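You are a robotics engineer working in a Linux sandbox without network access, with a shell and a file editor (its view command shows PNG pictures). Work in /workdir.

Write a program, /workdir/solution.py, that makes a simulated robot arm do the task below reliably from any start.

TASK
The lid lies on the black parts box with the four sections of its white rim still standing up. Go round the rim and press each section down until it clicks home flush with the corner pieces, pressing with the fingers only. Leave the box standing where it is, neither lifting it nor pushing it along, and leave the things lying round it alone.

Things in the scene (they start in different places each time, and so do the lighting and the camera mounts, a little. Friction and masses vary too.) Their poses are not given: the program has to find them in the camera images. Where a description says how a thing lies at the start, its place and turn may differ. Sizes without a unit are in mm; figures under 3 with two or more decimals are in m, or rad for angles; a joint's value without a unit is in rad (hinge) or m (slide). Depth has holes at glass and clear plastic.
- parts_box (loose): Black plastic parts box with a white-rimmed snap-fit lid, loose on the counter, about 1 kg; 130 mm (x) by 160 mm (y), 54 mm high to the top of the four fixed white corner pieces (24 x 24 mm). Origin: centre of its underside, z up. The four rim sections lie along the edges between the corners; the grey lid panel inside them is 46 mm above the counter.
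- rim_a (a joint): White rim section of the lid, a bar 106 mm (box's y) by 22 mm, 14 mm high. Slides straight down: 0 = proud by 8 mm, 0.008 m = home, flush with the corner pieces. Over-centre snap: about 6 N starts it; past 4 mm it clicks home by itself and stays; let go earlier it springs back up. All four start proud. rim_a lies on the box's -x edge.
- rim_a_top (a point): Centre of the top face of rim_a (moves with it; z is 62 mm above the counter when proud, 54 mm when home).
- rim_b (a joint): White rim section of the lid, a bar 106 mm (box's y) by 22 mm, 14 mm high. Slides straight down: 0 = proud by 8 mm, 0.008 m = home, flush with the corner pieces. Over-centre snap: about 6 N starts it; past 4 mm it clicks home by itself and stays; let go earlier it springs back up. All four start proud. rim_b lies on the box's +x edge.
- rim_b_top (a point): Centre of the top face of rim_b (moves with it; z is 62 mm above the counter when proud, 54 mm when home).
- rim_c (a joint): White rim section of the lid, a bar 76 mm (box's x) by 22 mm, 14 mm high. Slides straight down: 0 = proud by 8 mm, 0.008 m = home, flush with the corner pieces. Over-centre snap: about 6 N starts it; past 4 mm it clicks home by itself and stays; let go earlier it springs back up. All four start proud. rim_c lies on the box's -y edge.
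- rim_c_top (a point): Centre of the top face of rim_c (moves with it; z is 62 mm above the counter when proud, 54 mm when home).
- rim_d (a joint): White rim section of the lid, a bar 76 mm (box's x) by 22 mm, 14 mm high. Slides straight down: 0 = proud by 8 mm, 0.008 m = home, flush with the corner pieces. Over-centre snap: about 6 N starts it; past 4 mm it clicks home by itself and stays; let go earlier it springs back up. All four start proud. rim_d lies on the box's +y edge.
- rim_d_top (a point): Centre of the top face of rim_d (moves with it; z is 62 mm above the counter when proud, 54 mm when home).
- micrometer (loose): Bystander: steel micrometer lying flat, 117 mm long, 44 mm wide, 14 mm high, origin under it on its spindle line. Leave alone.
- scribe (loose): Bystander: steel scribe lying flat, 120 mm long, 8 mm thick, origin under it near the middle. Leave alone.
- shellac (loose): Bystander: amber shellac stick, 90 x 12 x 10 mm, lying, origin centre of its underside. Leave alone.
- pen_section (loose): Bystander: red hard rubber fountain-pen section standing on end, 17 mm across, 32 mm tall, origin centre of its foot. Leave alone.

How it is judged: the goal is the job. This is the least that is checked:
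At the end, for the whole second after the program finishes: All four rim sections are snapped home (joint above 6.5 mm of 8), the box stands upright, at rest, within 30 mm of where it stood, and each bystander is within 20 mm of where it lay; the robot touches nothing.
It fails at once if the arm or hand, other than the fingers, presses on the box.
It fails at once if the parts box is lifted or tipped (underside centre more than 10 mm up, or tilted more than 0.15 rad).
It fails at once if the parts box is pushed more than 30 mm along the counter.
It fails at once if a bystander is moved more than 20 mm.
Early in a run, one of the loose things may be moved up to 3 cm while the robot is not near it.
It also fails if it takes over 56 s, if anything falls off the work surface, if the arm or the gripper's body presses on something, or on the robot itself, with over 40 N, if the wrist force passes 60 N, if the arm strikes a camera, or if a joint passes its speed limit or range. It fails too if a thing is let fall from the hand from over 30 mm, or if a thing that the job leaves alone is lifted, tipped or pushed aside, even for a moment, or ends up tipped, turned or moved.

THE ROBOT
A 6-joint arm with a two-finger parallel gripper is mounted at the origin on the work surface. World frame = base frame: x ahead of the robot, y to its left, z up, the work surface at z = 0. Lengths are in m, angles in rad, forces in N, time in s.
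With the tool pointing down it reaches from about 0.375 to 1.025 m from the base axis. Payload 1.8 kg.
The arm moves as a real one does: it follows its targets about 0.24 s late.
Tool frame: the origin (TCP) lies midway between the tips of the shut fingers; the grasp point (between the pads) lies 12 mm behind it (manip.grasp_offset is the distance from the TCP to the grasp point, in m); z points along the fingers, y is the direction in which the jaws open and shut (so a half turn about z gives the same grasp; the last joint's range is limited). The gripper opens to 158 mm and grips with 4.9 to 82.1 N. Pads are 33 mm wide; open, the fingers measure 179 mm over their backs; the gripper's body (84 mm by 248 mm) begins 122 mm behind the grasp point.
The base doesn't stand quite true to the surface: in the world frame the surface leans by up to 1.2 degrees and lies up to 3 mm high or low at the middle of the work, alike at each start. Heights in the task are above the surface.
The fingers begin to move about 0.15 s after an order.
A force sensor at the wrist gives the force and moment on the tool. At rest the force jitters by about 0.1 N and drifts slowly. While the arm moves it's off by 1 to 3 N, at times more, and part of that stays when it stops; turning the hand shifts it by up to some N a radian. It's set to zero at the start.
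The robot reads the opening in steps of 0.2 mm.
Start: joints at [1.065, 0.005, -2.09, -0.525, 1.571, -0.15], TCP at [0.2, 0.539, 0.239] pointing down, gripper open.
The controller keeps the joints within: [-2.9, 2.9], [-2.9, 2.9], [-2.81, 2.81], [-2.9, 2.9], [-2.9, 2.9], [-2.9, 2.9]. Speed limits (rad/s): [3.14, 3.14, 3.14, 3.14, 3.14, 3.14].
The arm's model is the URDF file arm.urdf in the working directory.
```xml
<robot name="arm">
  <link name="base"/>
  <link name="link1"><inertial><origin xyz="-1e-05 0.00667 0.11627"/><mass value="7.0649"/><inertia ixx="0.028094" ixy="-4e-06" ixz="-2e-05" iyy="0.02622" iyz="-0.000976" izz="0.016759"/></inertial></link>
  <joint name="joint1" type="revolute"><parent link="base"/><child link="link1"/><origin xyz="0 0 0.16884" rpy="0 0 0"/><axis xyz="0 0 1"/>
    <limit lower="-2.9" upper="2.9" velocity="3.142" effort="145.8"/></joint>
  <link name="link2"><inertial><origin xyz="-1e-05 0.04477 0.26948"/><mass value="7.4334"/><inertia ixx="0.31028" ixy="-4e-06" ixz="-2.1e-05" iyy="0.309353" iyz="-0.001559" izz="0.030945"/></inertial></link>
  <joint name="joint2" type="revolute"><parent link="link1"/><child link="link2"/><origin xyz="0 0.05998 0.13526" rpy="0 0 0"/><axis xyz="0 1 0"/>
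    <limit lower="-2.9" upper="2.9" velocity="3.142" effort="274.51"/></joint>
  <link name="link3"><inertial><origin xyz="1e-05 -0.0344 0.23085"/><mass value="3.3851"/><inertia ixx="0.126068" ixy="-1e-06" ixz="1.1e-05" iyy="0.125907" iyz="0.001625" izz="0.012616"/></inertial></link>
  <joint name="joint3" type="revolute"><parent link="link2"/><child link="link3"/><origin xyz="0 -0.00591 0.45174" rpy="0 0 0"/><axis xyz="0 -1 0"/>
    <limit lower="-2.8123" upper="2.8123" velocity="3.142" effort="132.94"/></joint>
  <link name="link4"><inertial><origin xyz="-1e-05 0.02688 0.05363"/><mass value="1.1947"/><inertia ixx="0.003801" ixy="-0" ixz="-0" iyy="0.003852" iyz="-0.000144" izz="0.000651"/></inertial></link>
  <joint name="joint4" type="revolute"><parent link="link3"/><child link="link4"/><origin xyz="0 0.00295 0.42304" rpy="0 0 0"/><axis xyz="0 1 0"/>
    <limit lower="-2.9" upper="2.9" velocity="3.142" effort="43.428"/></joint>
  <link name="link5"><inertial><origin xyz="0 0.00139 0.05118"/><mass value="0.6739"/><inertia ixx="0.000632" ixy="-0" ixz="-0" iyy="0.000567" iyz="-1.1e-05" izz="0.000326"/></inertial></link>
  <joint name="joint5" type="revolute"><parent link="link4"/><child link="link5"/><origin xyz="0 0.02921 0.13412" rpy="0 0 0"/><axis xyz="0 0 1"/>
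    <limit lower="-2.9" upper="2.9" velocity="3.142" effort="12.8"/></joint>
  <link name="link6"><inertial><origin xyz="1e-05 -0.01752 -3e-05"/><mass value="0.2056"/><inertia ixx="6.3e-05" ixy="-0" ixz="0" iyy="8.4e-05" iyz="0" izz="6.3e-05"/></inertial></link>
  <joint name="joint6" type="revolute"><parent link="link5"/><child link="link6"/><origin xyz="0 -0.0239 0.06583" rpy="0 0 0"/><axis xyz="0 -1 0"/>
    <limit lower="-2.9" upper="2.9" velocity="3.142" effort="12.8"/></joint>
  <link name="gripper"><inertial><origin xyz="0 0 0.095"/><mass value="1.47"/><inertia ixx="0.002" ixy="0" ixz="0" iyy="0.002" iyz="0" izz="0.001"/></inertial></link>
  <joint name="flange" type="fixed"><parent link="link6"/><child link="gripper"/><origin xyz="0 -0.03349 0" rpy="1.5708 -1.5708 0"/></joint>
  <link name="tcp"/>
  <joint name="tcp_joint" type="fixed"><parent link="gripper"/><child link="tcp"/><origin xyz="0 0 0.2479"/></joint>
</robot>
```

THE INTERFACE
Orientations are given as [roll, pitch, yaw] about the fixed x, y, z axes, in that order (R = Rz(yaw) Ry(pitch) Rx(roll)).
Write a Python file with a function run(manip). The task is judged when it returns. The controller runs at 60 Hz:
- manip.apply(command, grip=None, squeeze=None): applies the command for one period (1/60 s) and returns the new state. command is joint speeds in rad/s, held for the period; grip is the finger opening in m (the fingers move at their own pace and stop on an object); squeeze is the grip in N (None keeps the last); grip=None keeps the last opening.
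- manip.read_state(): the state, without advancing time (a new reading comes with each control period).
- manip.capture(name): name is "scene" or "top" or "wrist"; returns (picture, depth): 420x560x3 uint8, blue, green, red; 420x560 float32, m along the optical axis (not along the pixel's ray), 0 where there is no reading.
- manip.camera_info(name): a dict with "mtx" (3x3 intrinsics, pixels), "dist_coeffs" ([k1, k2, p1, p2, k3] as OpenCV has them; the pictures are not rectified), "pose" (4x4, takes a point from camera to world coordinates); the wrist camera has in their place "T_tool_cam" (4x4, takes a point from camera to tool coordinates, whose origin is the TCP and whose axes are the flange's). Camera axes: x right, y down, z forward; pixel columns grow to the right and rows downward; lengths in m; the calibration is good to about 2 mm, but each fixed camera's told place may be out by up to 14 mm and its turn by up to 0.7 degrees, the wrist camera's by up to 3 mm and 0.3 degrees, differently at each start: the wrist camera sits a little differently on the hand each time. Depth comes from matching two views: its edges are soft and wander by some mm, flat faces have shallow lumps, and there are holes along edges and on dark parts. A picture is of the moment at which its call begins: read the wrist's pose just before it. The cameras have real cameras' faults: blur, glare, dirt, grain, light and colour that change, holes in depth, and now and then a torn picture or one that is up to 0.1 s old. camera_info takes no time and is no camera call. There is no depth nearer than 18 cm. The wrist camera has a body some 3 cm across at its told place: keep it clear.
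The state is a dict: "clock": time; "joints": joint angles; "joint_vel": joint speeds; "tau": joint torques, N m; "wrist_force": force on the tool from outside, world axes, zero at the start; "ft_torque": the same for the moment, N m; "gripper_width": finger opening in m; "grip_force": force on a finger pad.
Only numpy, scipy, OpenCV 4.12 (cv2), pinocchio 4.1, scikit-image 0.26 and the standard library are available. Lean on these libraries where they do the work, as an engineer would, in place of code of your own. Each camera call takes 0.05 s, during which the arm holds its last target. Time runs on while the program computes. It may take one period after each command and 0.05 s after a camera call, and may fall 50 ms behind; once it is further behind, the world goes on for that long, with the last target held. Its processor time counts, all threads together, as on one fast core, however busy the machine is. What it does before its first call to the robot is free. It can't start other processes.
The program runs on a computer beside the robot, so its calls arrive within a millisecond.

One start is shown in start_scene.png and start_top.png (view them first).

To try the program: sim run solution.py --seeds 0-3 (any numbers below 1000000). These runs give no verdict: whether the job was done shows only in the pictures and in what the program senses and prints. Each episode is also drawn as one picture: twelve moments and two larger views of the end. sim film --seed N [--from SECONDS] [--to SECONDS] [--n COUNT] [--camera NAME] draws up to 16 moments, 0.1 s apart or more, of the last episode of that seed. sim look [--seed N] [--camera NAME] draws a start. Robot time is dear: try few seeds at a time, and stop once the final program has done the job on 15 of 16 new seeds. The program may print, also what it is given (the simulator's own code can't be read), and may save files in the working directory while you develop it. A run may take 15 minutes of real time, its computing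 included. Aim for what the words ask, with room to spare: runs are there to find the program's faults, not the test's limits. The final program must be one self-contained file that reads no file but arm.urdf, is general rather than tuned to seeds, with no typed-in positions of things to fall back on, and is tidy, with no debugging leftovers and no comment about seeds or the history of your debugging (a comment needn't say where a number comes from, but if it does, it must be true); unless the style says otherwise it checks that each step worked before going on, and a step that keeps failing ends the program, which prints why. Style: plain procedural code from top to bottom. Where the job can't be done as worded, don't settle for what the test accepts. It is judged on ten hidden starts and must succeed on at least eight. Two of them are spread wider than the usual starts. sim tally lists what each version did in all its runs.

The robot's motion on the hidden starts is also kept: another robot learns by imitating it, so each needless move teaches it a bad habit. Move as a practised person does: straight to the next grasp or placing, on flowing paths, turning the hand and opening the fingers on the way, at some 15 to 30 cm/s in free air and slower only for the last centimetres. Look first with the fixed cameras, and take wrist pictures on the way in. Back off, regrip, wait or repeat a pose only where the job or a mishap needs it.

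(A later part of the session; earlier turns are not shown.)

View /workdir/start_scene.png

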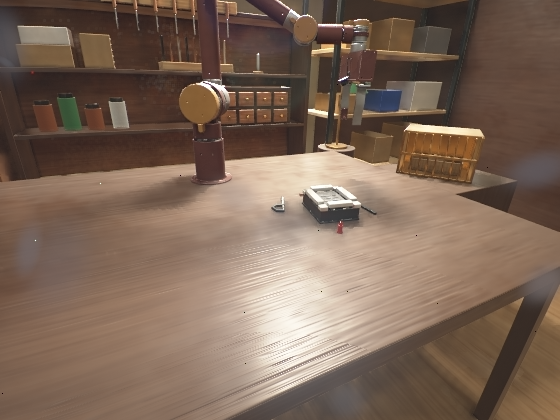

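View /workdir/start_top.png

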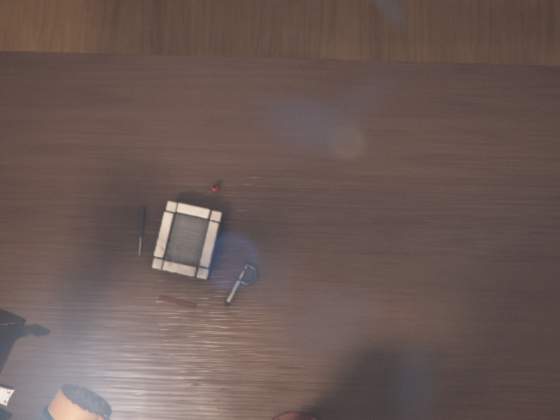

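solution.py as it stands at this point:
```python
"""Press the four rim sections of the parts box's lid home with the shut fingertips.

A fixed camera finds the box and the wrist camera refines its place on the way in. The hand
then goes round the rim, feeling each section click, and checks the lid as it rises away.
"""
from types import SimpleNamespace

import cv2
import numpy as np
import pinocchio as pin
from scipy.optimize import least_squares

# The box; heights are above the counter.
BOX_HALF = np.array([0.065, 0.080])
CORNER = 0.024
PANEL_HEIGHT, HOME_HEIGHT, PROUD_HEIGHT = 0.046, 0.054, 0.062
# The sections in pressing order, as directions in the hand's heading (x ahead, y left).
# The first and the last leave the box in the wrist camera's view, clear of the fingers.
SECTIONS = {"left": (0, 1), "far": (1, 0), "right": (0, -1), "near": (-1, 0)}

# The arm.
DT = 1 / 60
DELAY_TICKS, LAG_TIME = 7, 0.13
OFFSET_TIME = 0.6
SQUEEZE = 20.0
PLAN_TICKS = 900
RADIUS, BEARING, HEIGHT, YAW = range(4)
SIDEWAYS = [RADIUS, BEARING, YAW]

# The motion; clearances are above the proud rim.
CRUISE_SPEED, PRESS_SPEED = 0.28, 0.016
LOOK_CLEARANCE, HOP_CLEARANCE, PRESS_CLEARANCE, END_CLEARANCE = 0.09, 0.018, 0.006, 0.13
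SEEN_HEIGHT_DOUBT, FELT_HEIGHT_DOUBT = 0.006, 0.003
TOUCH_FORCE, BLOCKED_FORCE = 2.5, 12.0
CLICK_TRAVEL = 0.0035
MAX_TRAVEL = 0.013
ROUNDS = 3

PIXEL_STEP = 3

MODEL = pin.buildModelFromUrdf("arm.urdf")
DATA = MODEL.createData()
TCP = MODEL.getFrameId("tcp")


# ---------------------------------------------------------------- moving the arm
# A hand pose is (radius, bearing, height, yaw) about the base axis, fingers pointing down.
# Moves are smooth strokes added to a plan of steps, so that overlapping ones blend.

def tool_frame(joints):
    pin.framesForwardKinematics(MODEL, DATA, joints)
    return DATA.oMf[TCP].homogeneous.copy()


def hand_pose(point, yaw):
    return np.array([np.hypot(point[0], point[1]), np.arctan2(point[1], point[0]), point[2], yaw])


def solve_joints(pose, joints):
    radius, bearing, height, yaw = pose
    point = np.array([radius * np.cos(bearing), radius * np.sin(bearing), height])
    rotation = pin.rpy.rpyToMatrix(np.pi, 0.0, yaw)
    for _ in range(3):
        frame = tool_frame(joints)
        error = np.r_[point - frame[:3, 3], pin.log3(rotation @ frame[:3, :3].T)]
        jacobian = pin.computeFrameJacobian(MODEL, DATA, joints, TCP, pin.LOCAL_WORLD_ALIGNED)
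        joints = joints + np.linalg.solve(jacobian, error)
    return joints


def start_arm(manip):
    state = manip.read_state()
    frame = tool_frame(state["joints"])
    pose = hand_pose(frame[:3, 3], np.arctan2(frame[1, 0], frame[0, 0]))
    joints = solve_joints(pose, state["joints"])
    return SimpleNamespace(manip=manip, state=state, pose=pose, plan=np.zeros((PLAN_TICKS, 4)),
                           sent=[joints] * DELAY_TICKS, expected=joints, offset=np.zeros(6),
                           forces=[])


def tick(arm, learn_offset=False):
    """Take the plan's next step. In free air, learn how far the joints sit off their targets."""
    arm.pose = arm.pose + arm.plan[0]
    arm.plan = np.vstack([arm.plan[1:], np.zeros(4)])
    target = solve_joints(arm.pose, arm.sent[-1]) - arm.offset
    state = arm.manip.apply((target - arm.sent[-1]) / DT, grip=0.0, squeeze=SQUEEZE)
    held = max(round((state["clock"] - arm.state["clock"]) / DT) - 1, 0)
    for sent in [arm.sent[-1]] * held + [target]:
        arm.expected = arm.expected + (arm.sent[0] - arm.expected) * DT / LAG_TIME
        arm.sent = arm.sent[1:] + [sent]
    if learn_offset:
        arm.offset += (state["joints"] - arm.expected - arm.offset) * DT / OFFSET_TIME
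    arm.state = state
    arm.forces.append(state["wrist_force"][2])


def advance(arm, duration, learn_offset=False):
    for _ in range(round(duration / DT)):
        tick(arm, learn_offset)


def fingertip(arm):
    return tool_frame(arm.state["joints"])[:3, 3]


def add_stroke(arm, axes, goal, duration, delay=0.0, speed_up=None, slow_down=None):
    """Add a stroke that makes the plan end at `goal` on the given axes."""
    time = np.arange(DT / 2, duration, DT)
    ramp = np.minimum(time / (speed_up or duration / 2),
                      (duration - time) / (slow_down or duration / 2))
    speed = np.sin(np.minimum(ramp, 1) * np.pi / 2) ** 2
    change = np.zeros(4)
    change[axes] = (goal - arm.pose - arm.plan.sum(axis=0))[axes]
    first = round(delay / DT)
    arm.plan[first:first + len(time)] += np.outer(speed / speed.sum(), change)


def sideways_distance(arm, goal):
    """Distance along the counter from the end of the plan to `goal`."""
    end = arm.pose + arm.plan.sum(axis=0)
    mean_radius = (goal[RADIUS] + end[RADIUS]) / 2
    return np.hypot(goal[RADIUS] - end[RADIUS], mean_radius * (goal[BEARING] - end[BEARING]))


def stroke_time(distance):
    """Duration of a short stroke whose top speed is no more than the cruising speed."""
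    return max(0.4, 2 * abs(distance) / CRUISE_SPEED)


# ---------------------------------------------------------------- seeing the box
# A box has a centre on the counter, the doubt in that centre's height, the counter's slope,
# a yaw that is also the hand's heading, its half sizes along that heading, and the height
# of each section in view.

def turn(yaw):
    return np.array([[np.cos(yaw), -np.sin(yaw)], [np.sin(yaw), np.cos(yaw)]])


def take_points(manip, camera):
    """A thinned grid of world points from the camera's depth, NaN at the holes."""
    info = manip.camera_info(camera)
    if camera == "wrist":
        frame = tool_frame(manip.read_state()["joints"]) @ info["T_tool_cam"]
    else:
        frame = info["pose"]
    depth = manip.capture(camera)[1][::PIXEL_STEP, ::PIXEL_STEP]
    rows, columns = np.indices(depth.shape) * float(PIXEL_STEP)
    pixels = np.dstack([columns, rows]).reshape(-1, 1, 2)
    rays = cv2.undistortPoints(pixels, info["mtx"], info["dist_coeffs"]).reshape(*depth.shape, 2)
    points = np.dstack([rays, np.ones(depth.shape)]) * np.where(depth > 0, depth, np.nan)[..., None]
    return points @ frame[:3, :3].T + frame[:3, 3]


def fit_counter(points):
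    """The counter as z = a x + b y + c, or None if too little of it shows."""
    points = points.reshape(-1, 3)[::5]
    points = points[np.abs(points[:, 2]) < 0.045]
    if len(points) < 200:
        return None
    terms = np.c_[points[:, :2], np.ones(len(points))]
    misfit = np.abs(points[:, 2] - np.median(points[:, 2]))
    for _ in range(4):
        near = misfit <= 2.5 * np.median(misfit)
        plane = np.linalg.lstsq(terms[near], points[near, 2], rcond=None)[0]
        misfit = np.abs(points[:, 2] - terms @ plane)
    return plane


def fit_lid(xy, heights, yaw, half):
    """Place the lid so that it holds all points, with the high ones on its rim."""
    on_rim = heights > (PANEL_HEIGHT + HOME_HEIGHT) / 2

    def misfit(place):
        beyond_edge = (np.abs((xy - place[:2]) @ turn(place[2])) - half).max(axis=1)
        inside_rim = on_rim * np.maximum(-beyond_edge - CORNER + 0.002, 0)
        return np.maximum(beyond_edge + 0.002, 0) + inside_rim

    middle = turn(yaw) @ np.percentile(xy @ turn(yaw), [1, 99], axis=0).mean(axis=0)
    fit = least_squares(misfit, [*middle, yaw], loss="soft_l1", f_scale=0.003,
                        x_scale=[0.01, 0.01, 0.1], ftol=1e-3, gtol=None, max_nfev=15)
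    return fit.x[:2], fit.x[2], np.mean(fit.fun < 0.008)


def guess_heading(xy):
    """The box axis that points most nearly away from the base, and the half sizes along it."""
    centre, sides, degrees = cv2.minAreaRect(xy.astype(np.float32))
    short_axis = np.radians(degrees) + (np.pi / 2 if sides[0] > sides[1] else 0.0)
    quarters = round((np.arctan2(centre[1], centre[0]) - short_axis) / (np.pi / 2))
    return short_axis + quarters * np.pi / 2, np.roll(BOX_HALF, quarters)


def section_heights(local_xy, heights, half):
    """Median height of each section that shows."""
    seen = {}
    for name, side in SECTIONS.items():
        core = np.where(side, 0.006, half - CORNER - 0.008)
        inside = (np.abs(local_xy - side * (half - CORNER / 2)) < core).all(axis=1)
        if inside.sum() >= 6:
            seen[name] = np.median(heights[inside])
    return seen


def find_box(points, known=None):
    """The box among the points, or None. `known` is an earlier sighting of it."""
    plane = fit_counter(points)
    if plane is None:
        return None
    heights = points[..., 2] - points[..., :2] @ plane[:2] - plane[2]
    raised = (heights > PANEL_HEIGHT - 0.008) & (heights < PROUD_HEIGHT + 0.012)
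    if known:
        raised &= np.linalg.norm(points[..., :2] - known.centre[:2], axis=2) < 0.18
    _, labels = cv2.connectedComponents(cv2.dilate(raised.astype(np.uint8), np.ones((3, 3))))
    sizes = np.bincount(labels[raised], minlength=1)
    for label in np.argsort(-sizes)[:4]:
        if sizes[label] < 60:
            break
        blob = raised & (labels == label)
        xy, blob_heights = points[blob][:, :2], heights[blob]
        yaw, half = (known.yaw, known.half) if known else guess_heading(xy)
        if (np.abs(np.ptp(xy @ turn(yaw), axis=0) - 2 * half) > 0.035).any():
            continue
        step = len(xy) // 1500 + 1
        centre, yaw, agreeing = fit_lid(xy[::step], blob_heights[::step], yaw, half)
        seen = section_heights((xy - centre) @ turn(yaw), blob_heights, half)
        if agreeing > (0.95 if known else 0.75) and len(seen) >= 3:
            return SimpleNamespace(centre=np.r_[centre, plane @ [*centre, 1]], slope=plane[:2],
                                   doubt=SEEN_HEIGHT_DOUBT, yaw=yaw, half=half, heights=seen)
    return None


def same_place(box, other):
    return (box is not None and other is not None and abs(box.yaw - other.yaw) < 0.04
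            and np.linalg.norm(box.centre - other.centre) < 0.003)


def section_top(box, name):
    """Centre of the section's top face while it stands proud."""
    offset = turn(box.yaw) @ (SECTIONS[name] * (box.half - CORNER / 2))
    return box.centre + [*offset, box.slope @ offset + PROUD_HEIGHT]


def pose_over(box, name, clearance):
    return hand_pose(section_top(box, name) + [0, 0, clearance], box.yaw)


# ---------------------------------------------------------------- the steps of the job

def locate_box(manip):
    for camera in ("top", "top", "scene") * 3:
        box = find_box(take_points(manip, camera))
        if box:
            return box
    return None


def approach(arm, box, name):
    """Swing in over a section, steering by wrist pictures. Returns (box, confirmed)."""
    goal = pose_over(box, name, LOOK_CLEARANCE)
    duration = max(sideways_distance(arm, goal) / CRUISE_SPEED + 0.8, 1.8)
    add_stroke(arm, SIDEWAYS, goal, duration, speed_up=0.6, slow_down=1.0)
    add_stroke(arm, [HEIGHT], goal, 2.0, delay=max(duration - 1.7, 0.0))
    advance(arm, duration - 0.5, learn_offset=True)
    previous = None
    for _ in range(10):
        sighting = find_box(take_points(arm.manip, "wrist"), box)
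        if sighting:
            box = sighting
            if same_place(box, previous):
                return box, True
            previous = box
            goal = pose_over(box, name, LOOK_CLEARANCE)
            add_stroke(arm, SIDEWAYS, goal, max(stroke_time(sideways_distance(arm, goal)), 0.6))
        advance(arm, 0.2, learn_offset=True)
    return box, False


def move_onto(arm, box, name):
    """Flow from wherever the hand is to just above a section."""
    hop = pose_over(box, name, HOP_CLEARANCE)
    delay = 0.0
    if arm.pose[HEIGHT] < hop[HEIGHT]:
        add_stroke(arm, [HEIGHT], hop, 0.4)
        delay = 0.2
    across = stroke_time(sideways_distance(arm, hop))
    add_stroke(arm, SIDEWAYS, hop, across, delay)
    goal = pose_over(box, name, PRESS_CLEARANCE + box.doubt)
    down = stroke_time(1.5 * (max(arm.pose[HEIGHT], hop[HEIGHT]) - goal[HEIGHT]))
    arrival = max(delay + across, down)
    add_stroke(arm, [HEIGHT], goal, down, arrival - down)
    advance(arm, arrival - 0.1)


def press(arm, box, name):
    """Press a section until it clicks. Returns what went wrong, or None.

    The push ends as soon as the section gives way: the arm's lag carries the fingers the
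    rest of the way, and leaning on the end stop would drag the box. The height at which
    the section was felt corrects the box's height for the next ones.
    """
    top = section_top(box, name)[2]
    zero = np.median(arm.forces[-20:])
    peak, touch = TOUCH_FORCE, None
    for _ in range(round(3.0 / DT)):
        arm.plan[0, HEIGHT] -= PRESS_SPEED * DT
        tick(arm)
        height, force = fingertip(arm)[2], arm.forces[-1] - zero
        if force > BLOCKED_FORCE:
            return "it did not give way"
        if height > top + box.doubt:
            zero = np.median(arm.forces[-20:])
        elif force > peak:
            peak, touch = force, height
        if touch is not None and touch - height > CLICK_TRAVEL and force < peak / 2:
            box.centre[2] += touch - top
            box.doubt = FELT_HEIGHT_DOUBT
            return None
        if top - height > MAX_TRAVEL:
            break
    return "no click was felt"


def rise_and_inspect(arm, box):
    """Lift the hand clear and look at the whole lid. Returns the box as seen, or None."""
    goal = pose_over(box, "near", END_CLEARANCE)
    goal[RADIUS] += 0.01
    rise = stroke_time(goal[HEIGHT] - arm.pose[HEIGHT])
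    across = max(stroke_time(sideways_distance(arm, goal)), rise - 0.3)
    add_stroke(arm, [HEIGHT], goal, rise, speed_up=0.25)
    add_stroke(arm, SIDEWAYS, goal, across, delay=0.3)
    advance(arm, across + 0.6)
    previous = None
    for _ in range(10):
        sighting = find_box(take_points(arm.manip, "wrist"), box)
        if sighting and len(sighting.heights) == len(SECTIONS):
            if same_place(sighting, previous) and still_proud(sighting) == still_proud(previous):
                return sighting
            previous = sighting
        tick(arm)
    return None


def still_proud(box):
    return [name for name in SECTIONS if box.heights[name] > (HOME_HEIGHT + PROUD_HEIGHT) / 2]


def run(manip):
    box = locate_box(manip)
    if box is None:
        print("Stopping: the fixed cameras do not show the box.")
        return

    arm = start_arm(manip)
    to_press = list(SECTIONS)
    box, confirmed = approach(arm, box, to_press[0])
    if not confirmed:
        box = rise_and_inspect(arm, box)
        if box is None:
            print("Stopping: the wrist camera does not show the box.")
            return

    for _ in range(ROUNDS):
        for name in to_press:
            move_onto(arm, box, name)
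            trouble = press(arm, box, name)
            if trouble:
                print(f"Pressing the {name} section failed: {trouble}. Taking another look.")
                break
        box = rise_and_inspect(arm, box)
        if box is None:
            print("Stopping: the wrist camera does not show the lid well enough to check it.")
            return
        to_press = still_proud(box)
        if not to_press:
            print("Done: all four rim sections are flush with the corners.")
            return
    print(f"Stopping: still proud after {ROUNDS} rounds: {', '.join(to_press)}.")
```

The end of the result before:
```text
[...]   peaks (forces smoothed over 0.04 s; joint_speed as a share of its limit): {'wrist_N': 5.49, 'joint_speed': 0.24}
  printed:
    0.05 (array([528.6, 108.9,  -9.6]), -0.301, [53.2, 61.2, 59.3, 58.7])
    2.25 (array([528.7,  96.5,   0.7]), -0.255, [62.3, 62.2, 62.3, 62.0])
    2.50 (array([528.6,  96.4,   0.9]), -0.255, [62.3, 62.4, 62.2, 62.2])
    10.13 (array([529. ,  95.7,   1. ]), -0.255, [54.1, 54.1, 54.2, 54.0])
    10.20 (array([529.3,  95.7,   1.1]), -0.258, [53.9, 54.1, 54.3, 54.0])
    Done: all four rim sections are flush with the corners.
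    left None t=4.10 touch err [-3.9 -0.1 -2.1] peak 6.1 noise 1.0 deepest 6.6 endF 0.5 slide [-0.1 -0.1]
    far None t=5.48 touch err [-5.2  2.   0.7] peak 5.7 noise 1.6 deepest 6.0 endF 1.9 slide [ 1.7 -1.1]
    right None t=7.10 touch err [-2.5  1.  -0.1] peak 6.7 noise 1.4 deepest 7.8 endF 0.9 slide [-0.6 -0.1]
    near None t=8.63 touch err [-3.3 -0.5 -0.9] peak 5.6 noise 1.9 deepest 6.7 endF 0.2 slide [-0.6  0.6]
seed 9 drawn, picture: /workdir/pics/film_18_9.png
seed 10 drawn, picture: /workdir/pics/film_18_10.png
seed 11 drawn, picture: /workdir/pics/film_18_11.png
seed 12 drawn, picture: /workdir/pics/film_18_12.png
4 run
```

```bash
cd /workdir; cat > res.py <<'E'
import numpy as np,glob,pickle,solution as S,cv2,pinocchio as pin
out=[]
for f in sorted(glob.glob('data/r*.pkl'))[-4:]:
    L,PR=pickle.load(open(f,'rb'))
    q=np.array([1.065, 0.005, -2.09, -0.525, 1.571, -0.15]);sent=[q]*7;ex=q;E=[];t0=L[0][1]['clock']-1/60;T=[]
    for c,s in L:
        for x in [sent[-1]]*(round((s['clock']-t0)*60)-1)+[sent[-1]+c/60]:
            ex=ex+(sent[0]-ex)/60/.13;sent=sent[1:]+[x]
        t0=s['clock'];T.append(t0);a=S.tool_frame(s['joints'])[:3,3];b=S.tool_frame(ex)[:3,3]
        E.append(np.r_[S.turn(np.arctan2(a[1],a[0])).T@(a-b)[:2],(a-b)[2]])
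    E=np.array(E);t=np.array(T);im=np.full((300,1700,3),255,np.uint8)
    for y in range(0,301,50):cv2.line(im,(0,y),(1800,y),(210,)*3)
    for k,c in enumerate(((0,0,255),(0,150,0),(255,0,0))):cv2.polylines(im,[np.c_[t*140,150-E[:,k]*2e4].astype(np.int32)],False,c)
    for i,j,*_ in PR:
        for k in(i,j):cv2.line(im,(int(t[k]*140),0),(int(t[k]*140),420),(0,0,0))
    out.append(im)
cv2.imwrite('m.png',np.vstack(out))
E
python res.py
```

View /workdir/m.png

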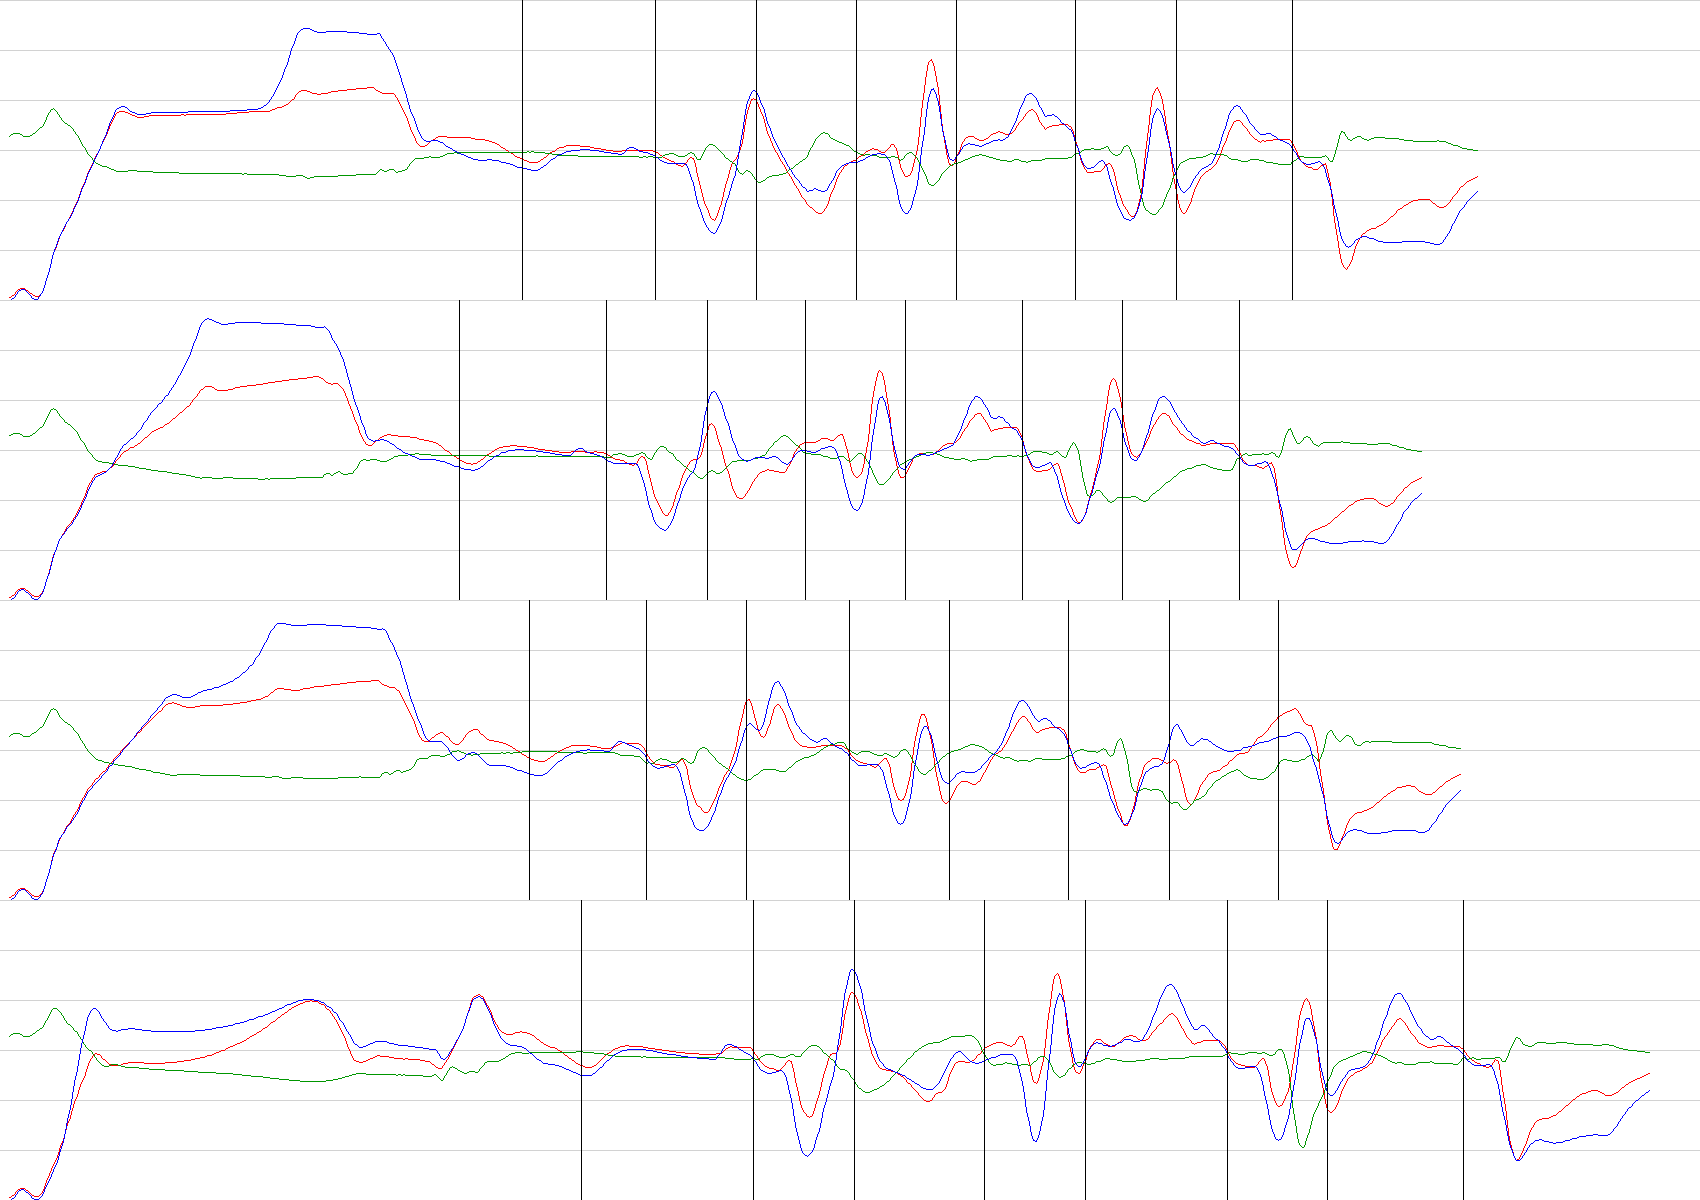

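```bash
cd /workdir; python - <<'E'
s=open('solution.py').read()
def rep(a,b):
    global s
    assert s.count(a)==1,a
    s=s.replace(a,b)
rep("DELAY_TICKS, LAG_TIME = 7, 0.13\nOFFSET_TIME = 0.6\n","START_JOINTS = np.array([1.065, 0.005, -2.09, -0.525, 1.571, -0.15])\n")
i=s.index("def start_arm");j=s.index("def fingertip")
s=s[:i]+'''def start_arm(manip):
    """Speeds add up from the controller's start target, which the resting arm sags a bit from."""
    state = manip.read_state()
    at_start = np.allclose(state["joints"], START_JOINTS, atol=0.03)
    target = START_JOINTS if at_start else state["joints"]
    frame = tool_frame(target)
    pose = hand_pose(frame[:3, 3], np.arctan2(frame[1, 0], frame[0, 0]))
    return SimpleNamespace(manip=manip, state=state, target=target, pose=pose,
                           plan=np.zeros((PLAN_TICKS, 4)), forces=[])


def tick(arm):
    """Take the plan's next step, with the fingers shut."""
    arm.pose = arm.pose + arm.plan[0]
    arm.plan = np.vstack([arm.plan[1:], np.zeros(4)])
    target = solve_joints(arm.pose, arm.target)
    arm.state = arm.manip.apply((target - arm.target) / DT, grip=0.0, squeeze=SQUEEZE)
    arm.target = target
    arm.forces.append(arm.state["wrist_force"][2])


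def advance(arm, duration):
    for _ in range(round(duration / DT)):
        tick(arm)


'''+s[j:]
s=s.replace(", learn_offset=True","")
rep('''def fingertip(arm):
    return tool_frame(arm.state["joints"])[:3, 3]


''','')
rep("fingertip(arm)[2]",'tool_frame(arm.state["joints"])[2, 3]')
open('solution.py','w').write(s)
E
cat solution.py tail.py > dev.py; sim run dev.py --seeds 10-13
```

```text
seed 10: ran (12.87 s)
  peaks (forces smoothed over 0.04 s; joint_speed as a share of its limit): {'wrist_N': 5.94, 'joint_speed': 0.26}
  printed:
    0.05 (array([536.6,   8.1,  -3.6]), -0.324, [58.1, 57.3, 58.0, 60.5])
    2.65 (array([532.9,   8.2,  -0. ]), -0.295, [61.8, 62.1, 62.0, 61.9])
    2.90 (array([533.9,   7.6,   0. ]), -0.296, [61.9, 62.0, 62.0, 62.0])
    11.50 (array([5.339e+02, 7.500e+00, 2.000e-01]), -0.299, [53.8, 53.9, 54.1, 54.0])
    11.57 (array([5.335e+02, 7.900e+00, 2.000e-01]), -0.298, [53.6, 53.9, 53.9, 54.0])
    Done: all four rim sections are flush with the corners.
    left None t=4.72 touch err [-0.1 -0.3 -0.1] peak 5.1 noise 1.0 deepest 6.5 endF 0.2 slide [-0.  -0.1]
    far None t=6.43 touch err [-0.8  0.1  0.1] peak 6.2 noise 1.9 deepest 5.8 endF 1.0 slide [ 1.9 -0.7]
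    right None t=8.25 touch err [ 0.3 -0.3 -0.1] peak 5.8 noise 2.3 deepest 6.6 endF 0.7 slide [-0.3  0. ]
    near None t=9.95 touch err [ 0.2 -0.3 -0.1] peak 6.5 noise 1.6 deepest 6.6 endF 0.5 slide [-0.2  0.1]
seed 11: ran (12.85 s)
  peaks (forces smoothed over 0.04 s; joint_speed as a share of its limit): {'wrist_N': 5.38, 'joint_speed': 0.24}
  printed:
    0.05 (array([525.6,   9.1,  -2.6]), -0.7, [60.8, 58.2, 59.7, 57.4])
    2.67 (array([536.4,  15.9,  -1.4]), -0.714, [62.4, 62.5, 62.4, 62.2])
    2.92 (array([536.4,  16.4,  -1.4]), -0.708, [62.4, 62.4, 62.5, 62.3])
    11.48 (array([535.9,  16.5,  -1.8]), -0.701, [54.1, 54.3, 54.2, 54.4])
    11.55 (array([536.3,  17. ,  -1.8]), -0.712, [54.3, 54.3, 54.2, 54.2])
    Done: all four rim sections are flush with the corners.
    left None t=4.68 touch err [ 0.  -0.4  1.4] peak 4.8 noise 2.6 deepest 6.6 endF 0.4 slide [-0.1 -0. ]
    far None t=6.38 touch err [-0.1  0.1  0.1] peak 5.4 noise 1.5 deepest 6.3 endF 1.4 slide [-0.2 -0.3]
    right None t=8.13 touch err [ 0.2 -0.4 -0.4] peak 6.2 noise 2.0 deepest 6.9 endF 2.5 slide [-0.3  0. ]
    near None t=9.95 touch err [ 1.7 -0.4 -0.6] peak 5.9 noise 1.7 deepest 6.9 endF 1.1 slide [-0.4  0.2]
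seed 12: ran (12.52 s)
  peaks (forces smoothed over 0.04 s; joint_speed as a share of its limit): {'wrist_N': 5.99, 'joint_speed': 0.24}
  printed:
    0.05 (array([528.6, 108.9,  -9.6]), -0.301, [53.2, 61.2, 59.3, 58.7])
    2.27 (array([528. ,  96.3,   0.7]), -0.258, [62.4, 62.5, 62.4, 62.2])
    2.52 (array([528. ,  96.3,   0.9]), -0.257, [62.2, 62.4, 62.2, 62.3])
    11.15 (array([528.5,  96.4,   1. ]), -0.255, [54.2, 54.3, 54.2, 54.0])
    11.22 (array([528.9,  96.1,   1.1]), -0.256, [54.2, 54.2, 54.2, 53.9])
    Done: all four rim sections are flush with the corners.
    left None t=4.42 touch err [-0.1 -0.3 -2.3] peak 5.6 noise 1.0 deepest 6.2 endF 0.8 slide [-0.  -0.1]
    far None t=6.10 touch err [0.2 0.  0.6] peak 6.3 noise 1.4 deepest 6.6 endF 2.4 slide [ 1.6 -0.5]
    right None t=7.92 touch err [ 0.3 -0.2 -0.2] peak 5.5 noise 1.9 deepest 6.5 endF 0.0 slide [-0.3 -0.1]
    near None t=9.60 touch err [ 0.1 -0.3 -0. ] peak 6.5 noise 1.4 deepest 6.4 endF 0.8 slide [-0.1  0.1]
seed 13: ran (13.23 s)
  peaks (forces smoothed over 0.04 s; joint_speed as a share of its limit): {'wrist_N': 6.1, 'joint_speed': 0.19}
  printed:
    0.05 (array([660.9,  75.7,  16.1]), -0.286, [56.0, 58.3, 59.3, 60.1])
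    2.73 (array([645.2,  61.9,   1.8]), -0.248, [62.4, 62.1, 62.0, 62.1])
    2.98 (array([645. ,  61.4,   1.8]), -0.253, [62.5, 61.8, 61.9, 62.2])
    11.87 (array([645.6,  60.6,   1.6]), -0.251, [54.3, 53.9, 54.2, 54.3])
    11.93 (array([646.4,  60.6,   1.6]), -0.253, [54.1, 54.0, 54.0, 54.2])
    Done: all four rim sections are flush with the corners.
    left None t=5.17 touch err [ 0.3 -0.4 -2.6] peak 6.0 noise 1.2 deepest 6.9 endF 1.2 slide [-0.3 -0.1]
    far None t=6.82 touch err [-0.7  0.2  0.4] peak 5.3 noise 2.2 deepest 5.9 endF 2.5 slide [ 1.5 -0.7]
    right None t=8.67 touch err [ 0.3 -0.2 -0.6] peak 5.2 noise 1.3 deepest 7.0 endF 0.3 slide [-0.3  0.1]
    near None t=10.35 touch err [ 0.2 -0.5  0.2] peak 6.1 noise 2.0 deepest 6.5 endF 1.2 slide [-0.2  0.3]
seed 10 drawn, picture: /workdir/pics/film_22_10.png
seed 11 drawn, picture: /workdir/pics/film_22_11.png
seed 12 drawn, picture: /workdir/pics/film_22_12.png
seed 13 drawn, picture: /workdir/pics/film_22_13.png
4 run
```

```bash
cd /workdir; python - <<'E'
s=open('solution.py').read()
s=s.replace("    goal[RADIUS] += 0.01\n","    goal[RADIUS] += 0.01  # keeps the far section inside the picture\n")
s=s.replace("Speeds add up from the controller's start target, which the resting arm sags a bit from.","Plan from the controller's start target; the resting arm sags a little below it.")
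s=s.replace("""PIXEL_STEP = 3
""","""# The cameras.
PIXEL_STEP = 3
""")
open('solution.py','w').write(s)
E
sed -n 1,50p solution.py; sed -n '/the steps of the job/,$p' solution.py; sim run solution.py --seeds 1000-1015
```

```text
"""Press the four rim sections of the parts box's lid home with the shut fingertips.

A fixed camera finds the box and the wrist camera refines its place on the way in. The hand
then goes round the rim, feeling each section click, and checks the lid as it rises away.
"""
from types import SimpleNamespace

import cv2
import numpy as np
import pinocchio as pin
from scipy.optimize import least_squares

# The box; heights are above the counter.
BOX_HALF = np.array([0.065, 0.080])
CORNER = 0.024
PANEL_HEIGHT, HOME_HEIGHT, PROUD_HEIGHT = 0.046, 0.054, 0.062
# The sections in pressing order, as directions in the hand's heading (x ahead, y left).
# The first and the last leave the box in the wrist camera's view, clear of the fingers.
SECTIONS = {"left": (0, 1), "far": (1, 0), "right": (0, -1), "near": (-1, 0)}

# The arm.
DT = 1 / 60
START_JOINTS = np.array([1.065, 0.005, -2.09, -0.525, 1.571, -0.15])
SQUEEZE = 20.0
PLAN_TICKS = 900
RADIUS, BEARING, HEIGHT, YAW = range(4)
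SIDEWAYS = [RADIUS, BEARING, YAW]

# The motion; clearances are above the proud rim.
CRUISE_SPEED, PRESS_SPEED = 0.28, 0.016
LOOK_CLEARANCE, HOP_CLEARANCE, PRESS_CLEARANCE, END_CLEARANCE = 0.09, 0.018, 0.006, 0.13
SEEN_HEIGHT_DOUBT, FELT_HEIGHT_DOUBT = 0.006, 0.003
TOUCH_FORCE, BLOCKED_FORCE = 2.5, 12.0
CLICK_TRAVEL = 0.0035
MAX_TRAVEL = 0.013
ROUNDS = 3

# The cameras.
PIXEL_STEP = 3

MODEL = pin.buildModelFromUrdf("arm.urdf")
DATA = MODEL.createData()
TCP = MODEL.getFrameId("tcp")


# ---------------------------------------------------------------- moving the arm
# A hand pose is (radius, bearing, height, yaw) about the base axis, fingers pointing down.
# Moves are smooth strokes added to a plan of steps, so that overlapping ones blend.

def tool_frame(joints):
# ---------------------------------------------------------------- the steps of the job

def locate_box(manip):
    for camera in ("top", "top", "scene") * 3:
        box = find_box(take_points(manip, camera))
        if box:
            return box
    return None


def approach(arm, box, name):
    """Swing in over a section, steering by wrist pictures. Returns (box, confirmed)."""
    goal = pose_over(box, name, LOOK_CLEARANCE)
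    duration = max(sideways_distance(arm, goal) / CRUISE_SPEED + 0.8, 1.8)
    add_stroke(arm, SIDEWAYS, goal, duration, speed_up=0.6, slow_down=1.0)
    add_stroke(arm, [HEIGHT], goal, 2.0, delay=max(duration - 1.7, 0.0))
    advance(arm, duration - 0.5)
    previous = None
    for _ in range(10):
        sighting = find_box(take_points(arm.manip, "wrist"), box)
        if sighting:
            box = sighting
            if same_place(box, previous):
                return box, True
            previous = box
            goal = pose_over(box, name, LOOK_CLEARANCE)
            add_stroke(arm, SIDEWAYS, goal, max(stroke_time(sideways_distance(arm, goal)), 0.6))
        advance(arm, 0.2)
    return box, False


def move_onto(arm, box, name):
    """Flow from wherever the hand is to just above a section."""
    hop = pose_over(box, name, HOP_CLEARANCE)
    delay = 0.0
    if arm.pose[HEIGHT] < hop[HEIGHT]:
        add_stroke(arm, [HEIGHT], hop, 0.4)
        delay = 0.2
    across = stroke_time(sideways_distance(arm, hop))
    add_stroke(arm, SIDEWAYS, hop, across, delay)
    goal = pose_over(box, name, PRESS_CLEARANCE + box.doubt)
    down = stroke_time(1.5 * (max(arm.pose[HEIGHT], hop[HEIGHT]) - goal[HEIGHT]))
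    arrival = max(delay + across, down)
    add_stroke(arm, [HEIGHT], goal, down, arrival - down)
    advance(arm, arrival - 0.1)


def press(arm, box, name):
    """Press a section until it clicks. Returns what went wrong, or None.

    The push ends as soon as the section gives way: the arm's lag carries the fingers the
    rest of the way, and leaning on the end stop would drag the box. The height at which
    the section was felt corrects the box's height for the next ones.
    """
    top = section_top(box, name)[2]
    zero = np.median(arm.forces[-20:])
    peak, touch = TOUCH_FORCE, None
    for _ in range(round(3.0 / DT)):
        arm.plan[0, HEIGHT] -= PRESS_SPEED * DT
        tick(arm)
        height, force = tool_frame(arm.state["joints"])[2, 3], arm.forces[-1] - zero
        if force > BLOCKED_FORCE:
            return "it did not give way"
        if height > top + box.doubt:
            zero = np.median(arm.forces[-20:])
        elif force > peak:
            peak, touch = force, height
        if touch is not None and touch - height > CLICK_TRAVEL and force < peak / 2:
            box.centre[2] += touch - top
            box.doubt = FELT_HEIGHT_DOUBT
            return None
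        if top - height > MAX_TRAVEL:
            break
    return "no click was felt"


def rise_and_inspect(arm, box):
    """Lift the hand clear and look at the whole lid. Returns the box as seen, or None."""
    goal = pose_over(box, "near", END_CLEARANCE)
    goal[RADIUS] += 0.01  # keeps the far section inside the picture
    rise = stroke_time(goal[HEIGHT] - arm.pose[HEIGHT])
    across = max(stroke_time(sideways_distance(arm, goal)), rise - 0.3)
    add_stroke(arm, [HEIGHT], goal, rise, speed_up=0.25)
    add_stroke(arm, SIDEWAYS, goal, across, delay=0.3)
    advance(arm, across + 0.6)
    previous = None
    for _ in range(10):
        sighting = find_box(take_points(arm.manip, "wrist"), box)
        if sighting and len(sighting.heights) == len(SECTIONS):
            if same_place(sighting, previous) and still_proud(sighting) == still_proud(previous):
                return sighting
            previous = sighting
        tick(arm)
    return None


def still_proud(box):
    return [name for name in SECTIONS if box.heights[name] > (HOME_HEIGHT + PROUD_HEIGHT) / 2]


def run(manip):
    box = locate_box(manip)
    if box is None:
        print("Stopping: the fixed cameras do not show the box.")
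        return

    arm = start_arm(manip)
    to_press = list(SECTIONS)
    box, confirmed = approach(arm, box, to_press[0])
    if not confirmed:
        box = rise_and_inspect(arm, box)
        if box is None:
            print("Stopping: the wrist camera does not show the box.")
            return

    for _ in range(ROUNDS):
        for name in to_press:
            move_onto(arm, box, name)
            trouble = press(arm, box, name)
            if trouble:
                print(f"Pressing the {name} section failed: {trouble}. Taking another look.")
                break
        box = rise_and_inspect(arm, box)
        if box is None:
            print("Stopping: the wrist camera does not show the lid well enough to check it.")
            return
        to_press = still_proud(box)
        if not to_press:
            print("Done: all four rim sections are flush with the corners.")
            return
    print(f"Stopping: still proud after {ROUNDS} rounds: {', '.join(to_press)}.")
seed 1000: ran (13.0 s)
  peaks (forces smoothed over 0.04 s; joint_speed as a share of its limit): {'wrist_N': 6.06, 'joint_speed': 0.2}
  printed:
    Done: all four rim sections are flush with the corners.
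seed 1001: ran (13.83 s)
  peaks (forces smoothed over 0.04 s; joint_speed as a share of its limit): {'wrist_N': 6.08, 'joint_speed': 0.22}
  printed:
    Done: all four rim sections are flush with the corners.
seed 1002: ran (13.62 s)
  peaks (forces smoothed over 0.04 s; joint_speed as a share of its limit): {'wrist_N': 5.8, 'joint_speed': 0.27}
  printed:
    Done: all four rim sections are flush with the corners.
seed 1003: ran (13.12 s)
  peaks (forces smoothed over 0.04 s; joint_speed as a share of its limit): {'wrist_N': 5.89, 'joint_speed': 0.26}
  printed:
    Done: all four rim sections are flush with the corners.
seed 1004: ran (13.85 s)
  peaks (forces smoothed over 0.04 s; joint_speed as a share of its limit): {'wrist_N': 5.78, 'joint_speed': 0.25}
  printed:
    Done: all four rim sections are flush with the corners.
seed 1005: ran (12.28 s)
  peaks (forces smoothed over 0.04 s; joint_speed as a share of its limit): {'wrist_N': 5.48, 'joint_speed': 0.21}
  printed:
    Done: all four rim sections are flush with the corners.
seed 1006: ran (13.0 s)
  peaks (forces smoothed over 0.04 s; joint_speed as a share of its limit): {'wrist_N': 6.18, 'joint_speed': 0.21}
  printed:
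    Done: all four rim sections are flush with the corners.
seed 1007: ran (12.73 s)
  peaks (forces smoothed over 0.04 s; joint_speed as a share of its limit): {'wrist_N': 5.93, 'joint_speed': 0.21}
  printed:
    Done: all four rim sections are flush with the corners.
seed 1008: ran (12.82 s)
  peaks (forces smoothed over 0.04 s; joint_speed as a share of its limit): {'wrist_N': 5.26, 'joint_speed': 0.27}
  printed:
    Done: all four rim sections are flush with the corners.
seed 1009: ran (12.83 s)
  peaks (forces smoothed over 0.04 s; joint_speed as a share of its limit): {'wrist_N': 5.62, 'joint_speed': 0.24}
  printed:
    Done: all four rim sections are flush with the corners.
seed 1010: ran (12.72 s)
  peaks (forces smoothed over 0.04 s; joint_speed as a share of its limit): {'wrist_N': 5.91, 'joint_speed': 0.24}
  printed:
    Done: all four rim sections are flush with the corners.
seed 1011: ran (13.13 s)
  peaks (forces smoothed over 0.04 s; joint_speed as a share of its limit): {'wrist_N': 5.58, 'joint_speed': 0.23}
  printed:
    Done: all four rim sections are flush with the corners.
seed 1012: ran (12.98 s)
  peaks (forces smoothed over 0.04 s; joint_speed as a share of its limit): {'wrist_N': 5.58, 'joint_speed': 0.26}
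  printed:
    Done: all four rim sections are flush with the corners.
seed 1013: ran (13.85 s)
  peaks (forces smoothed over 0.04 s; joint_speed as a share of its limit): {'wrist_N': 5.95, 'joint_speed': 0.21}
  printed:
    Done: all four rim sections are flush with the corners.
seed 1014: ran (13.5 s)
  peaks (forces smoothed over 0.04 s; joint_speed as a share of its limit): {'wrist_N': 6.11, 'joint_speed': 0.19}
  printed:
    Done: all four rim sections are flush with the corners.
seed 1015: ran (12.5 s)
  peaks (forces smoothed over 0.04 s; joint_speed as a share of its limit): {'wrist_N': 5.85, 'joint_speed': 0.2}
  printed:
    Done: all four rim sections are flush with the corners.
seed 1000 drawn, picture: /workdir/pics/film_38_1000.png
seed 1001 drawn, picture: /workdir/pics/film_38_1001.png
seed 1002 drawn, picture: /workdir/pics/film_38_1002.png
seed 1003 drawn, picture: /workdir/pics/film_38_1003.png
seed 1004 drawn, picture: /workdir/pics/film_38_1004.png
seed 1005 drawn, picture: /workdir/pics/film_38_1005.png
seed 1006 drawn, picture: /workdir/pics/film_38_1006.png
seed 1007 drawn, picture: /workdir/pics/film_38_1007.png
seed 1008 drawn, picture: /workdir/pics/film_38_1008.png
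seed 1009 drawn, picture: /workdir/pics/film_38_1009.png
seed 1010 drawn, picture: /workdir/pics/film_38_1010.png
seed 1011 drawn, picture: /workdir/pics/film_38_1011.png
seed 1012 drawn, picture: /workdir/pics/film_38_1012.png
seed 1013 drawn, picture: /workdir/pics/film_38_1013.png
seed 1014 drawn, picture: /workdir/pics/film_38_1014.png
seed 1015 drawn, picture: /workdir/pics/film_38_1015.png
16 run
```

```bash
cd /workdir; python - <<'E'
import cv2,numpy as np
T=[]
for s in range(1000,1016):
    im=cv2.imread(f'pics/film_38_{s}.png')
    a=im[675:,:600];b=np.vstack([im[:225,:300],im[450:675,900:]])
    T.append(cv2.resize(np.hstack([a,b]),None,fx=.56,fy=.56,interpolation=cv2.INTER_AREA))
cv2.imwrite('m.png',np.vstack([np.hstack(T[k:k+4]) for k in range(0,16,4)]))
E
sim tally; mkdir -p dev; mv dev.py fault.py tail.py explore.py grab.py fit.py off.py res.py tr.py v.py v2.py data m2.png dev/; rm -rf __pycache__
```

View /workdir/m.png

```text
version 1, grab.py: 4 runs, on seeds 0-3; peak wrist force 1 N, highest fall 0 mm, largest shift of a thing to be left alone 0 mm
version 2, explore.py: 1 runs, on seeds 1; peak wrist force 24 N, highest fall 0 mm, largest shift of a thing to be left alone 6 mm
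version 3, dev.py: 3 runs, on seeds 0-2; peak wrist force 8 N, highest fall 0 mm, largest shift of a thing to be left alone 4 mm
version 4, fault.py: 2 runs, on seeds 4-5; peak wrist force 12 N, highest fall 0 mm, largest shift of a thing to be left alone 0 mm
version 5, dev.py: 3 runs, on seeds 6-8; peak wrist force 6 N, highest fall 0 mm, largest shift of a thing to be left alone 2 mm
version 6, dev.py: 5 runs, on seeds 4,9-12; peak wrist force 6 N, highest fall 0 mm, largest shift of a thing to be left alone 2 mm
version 7, dev.py: 4 runs, on seeds 10-13; peak wrist force 6 N, highest fall 0 mm, largest shift of a thing to be left alone 1 mm
version 8, solution.py as it stands: 16 runs, on seeds 1000-1015; peak wrist force 6 N, highest fall 0 mm, largest shift of a thing to be left alone 2 mm
```

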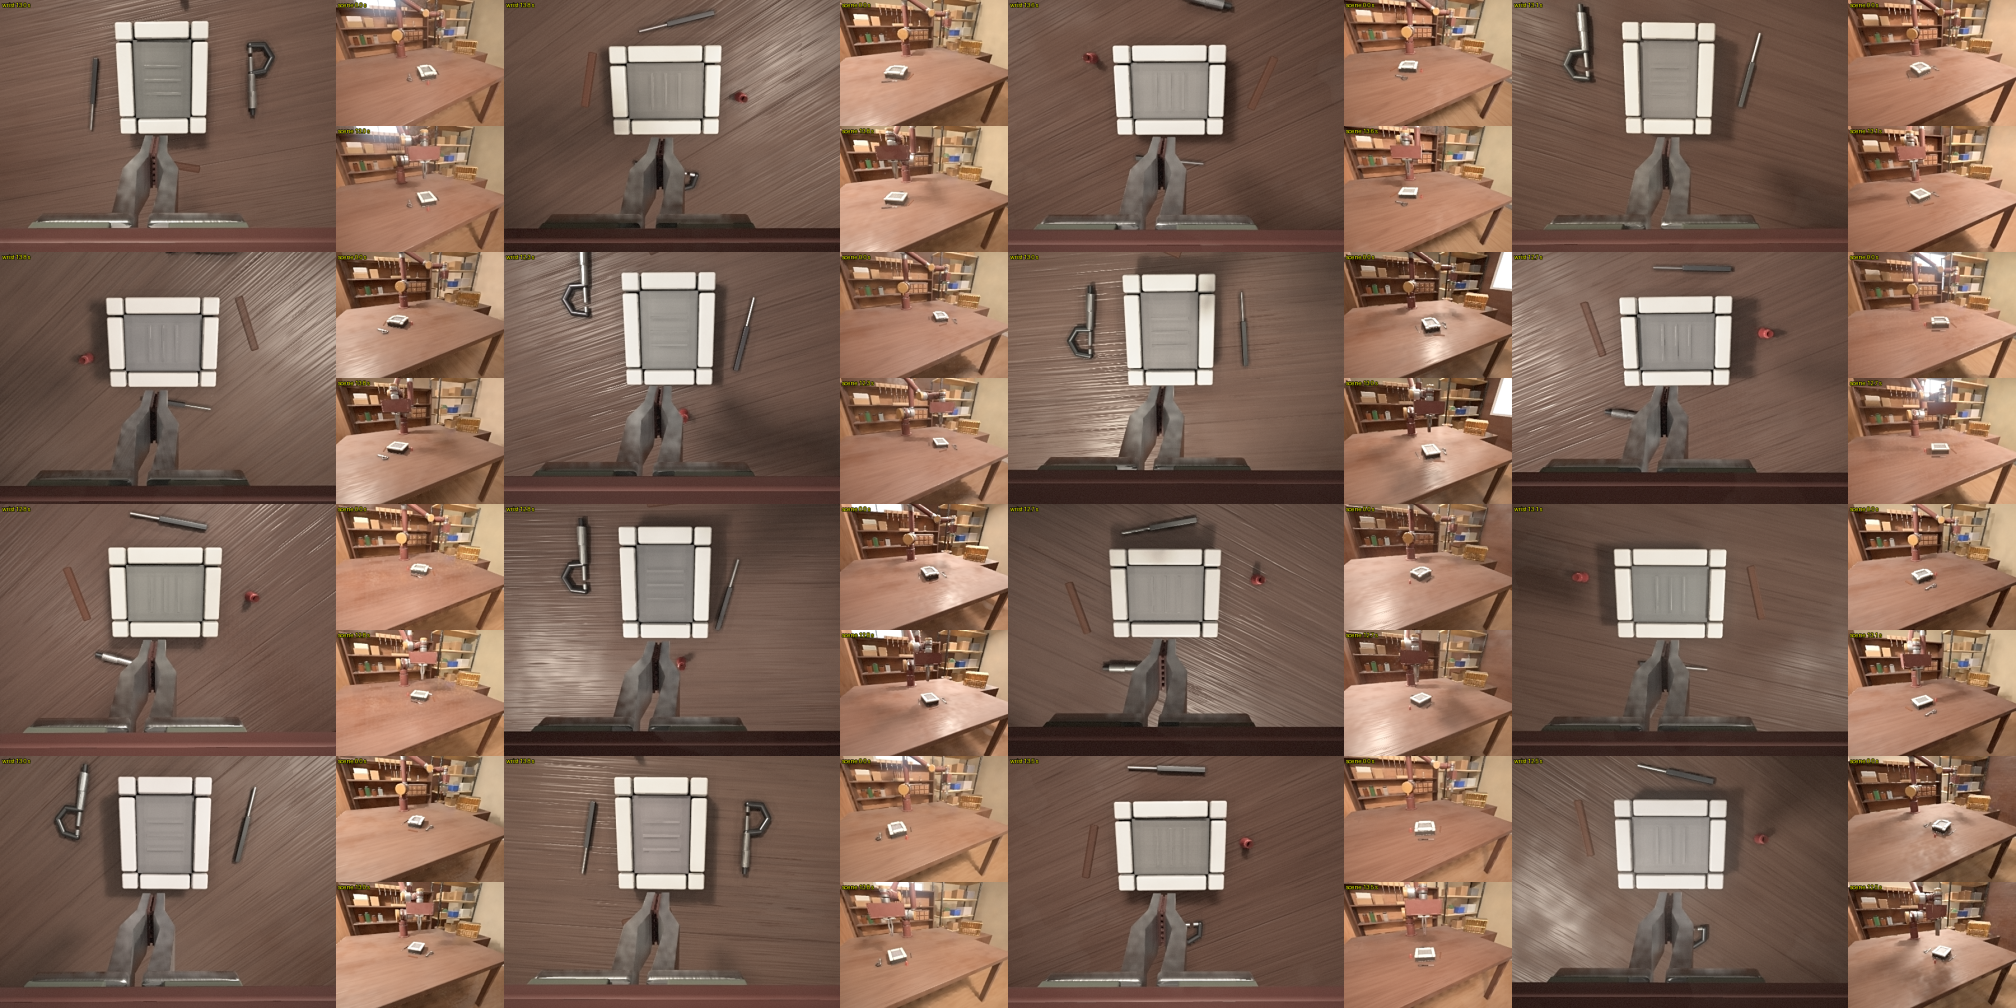

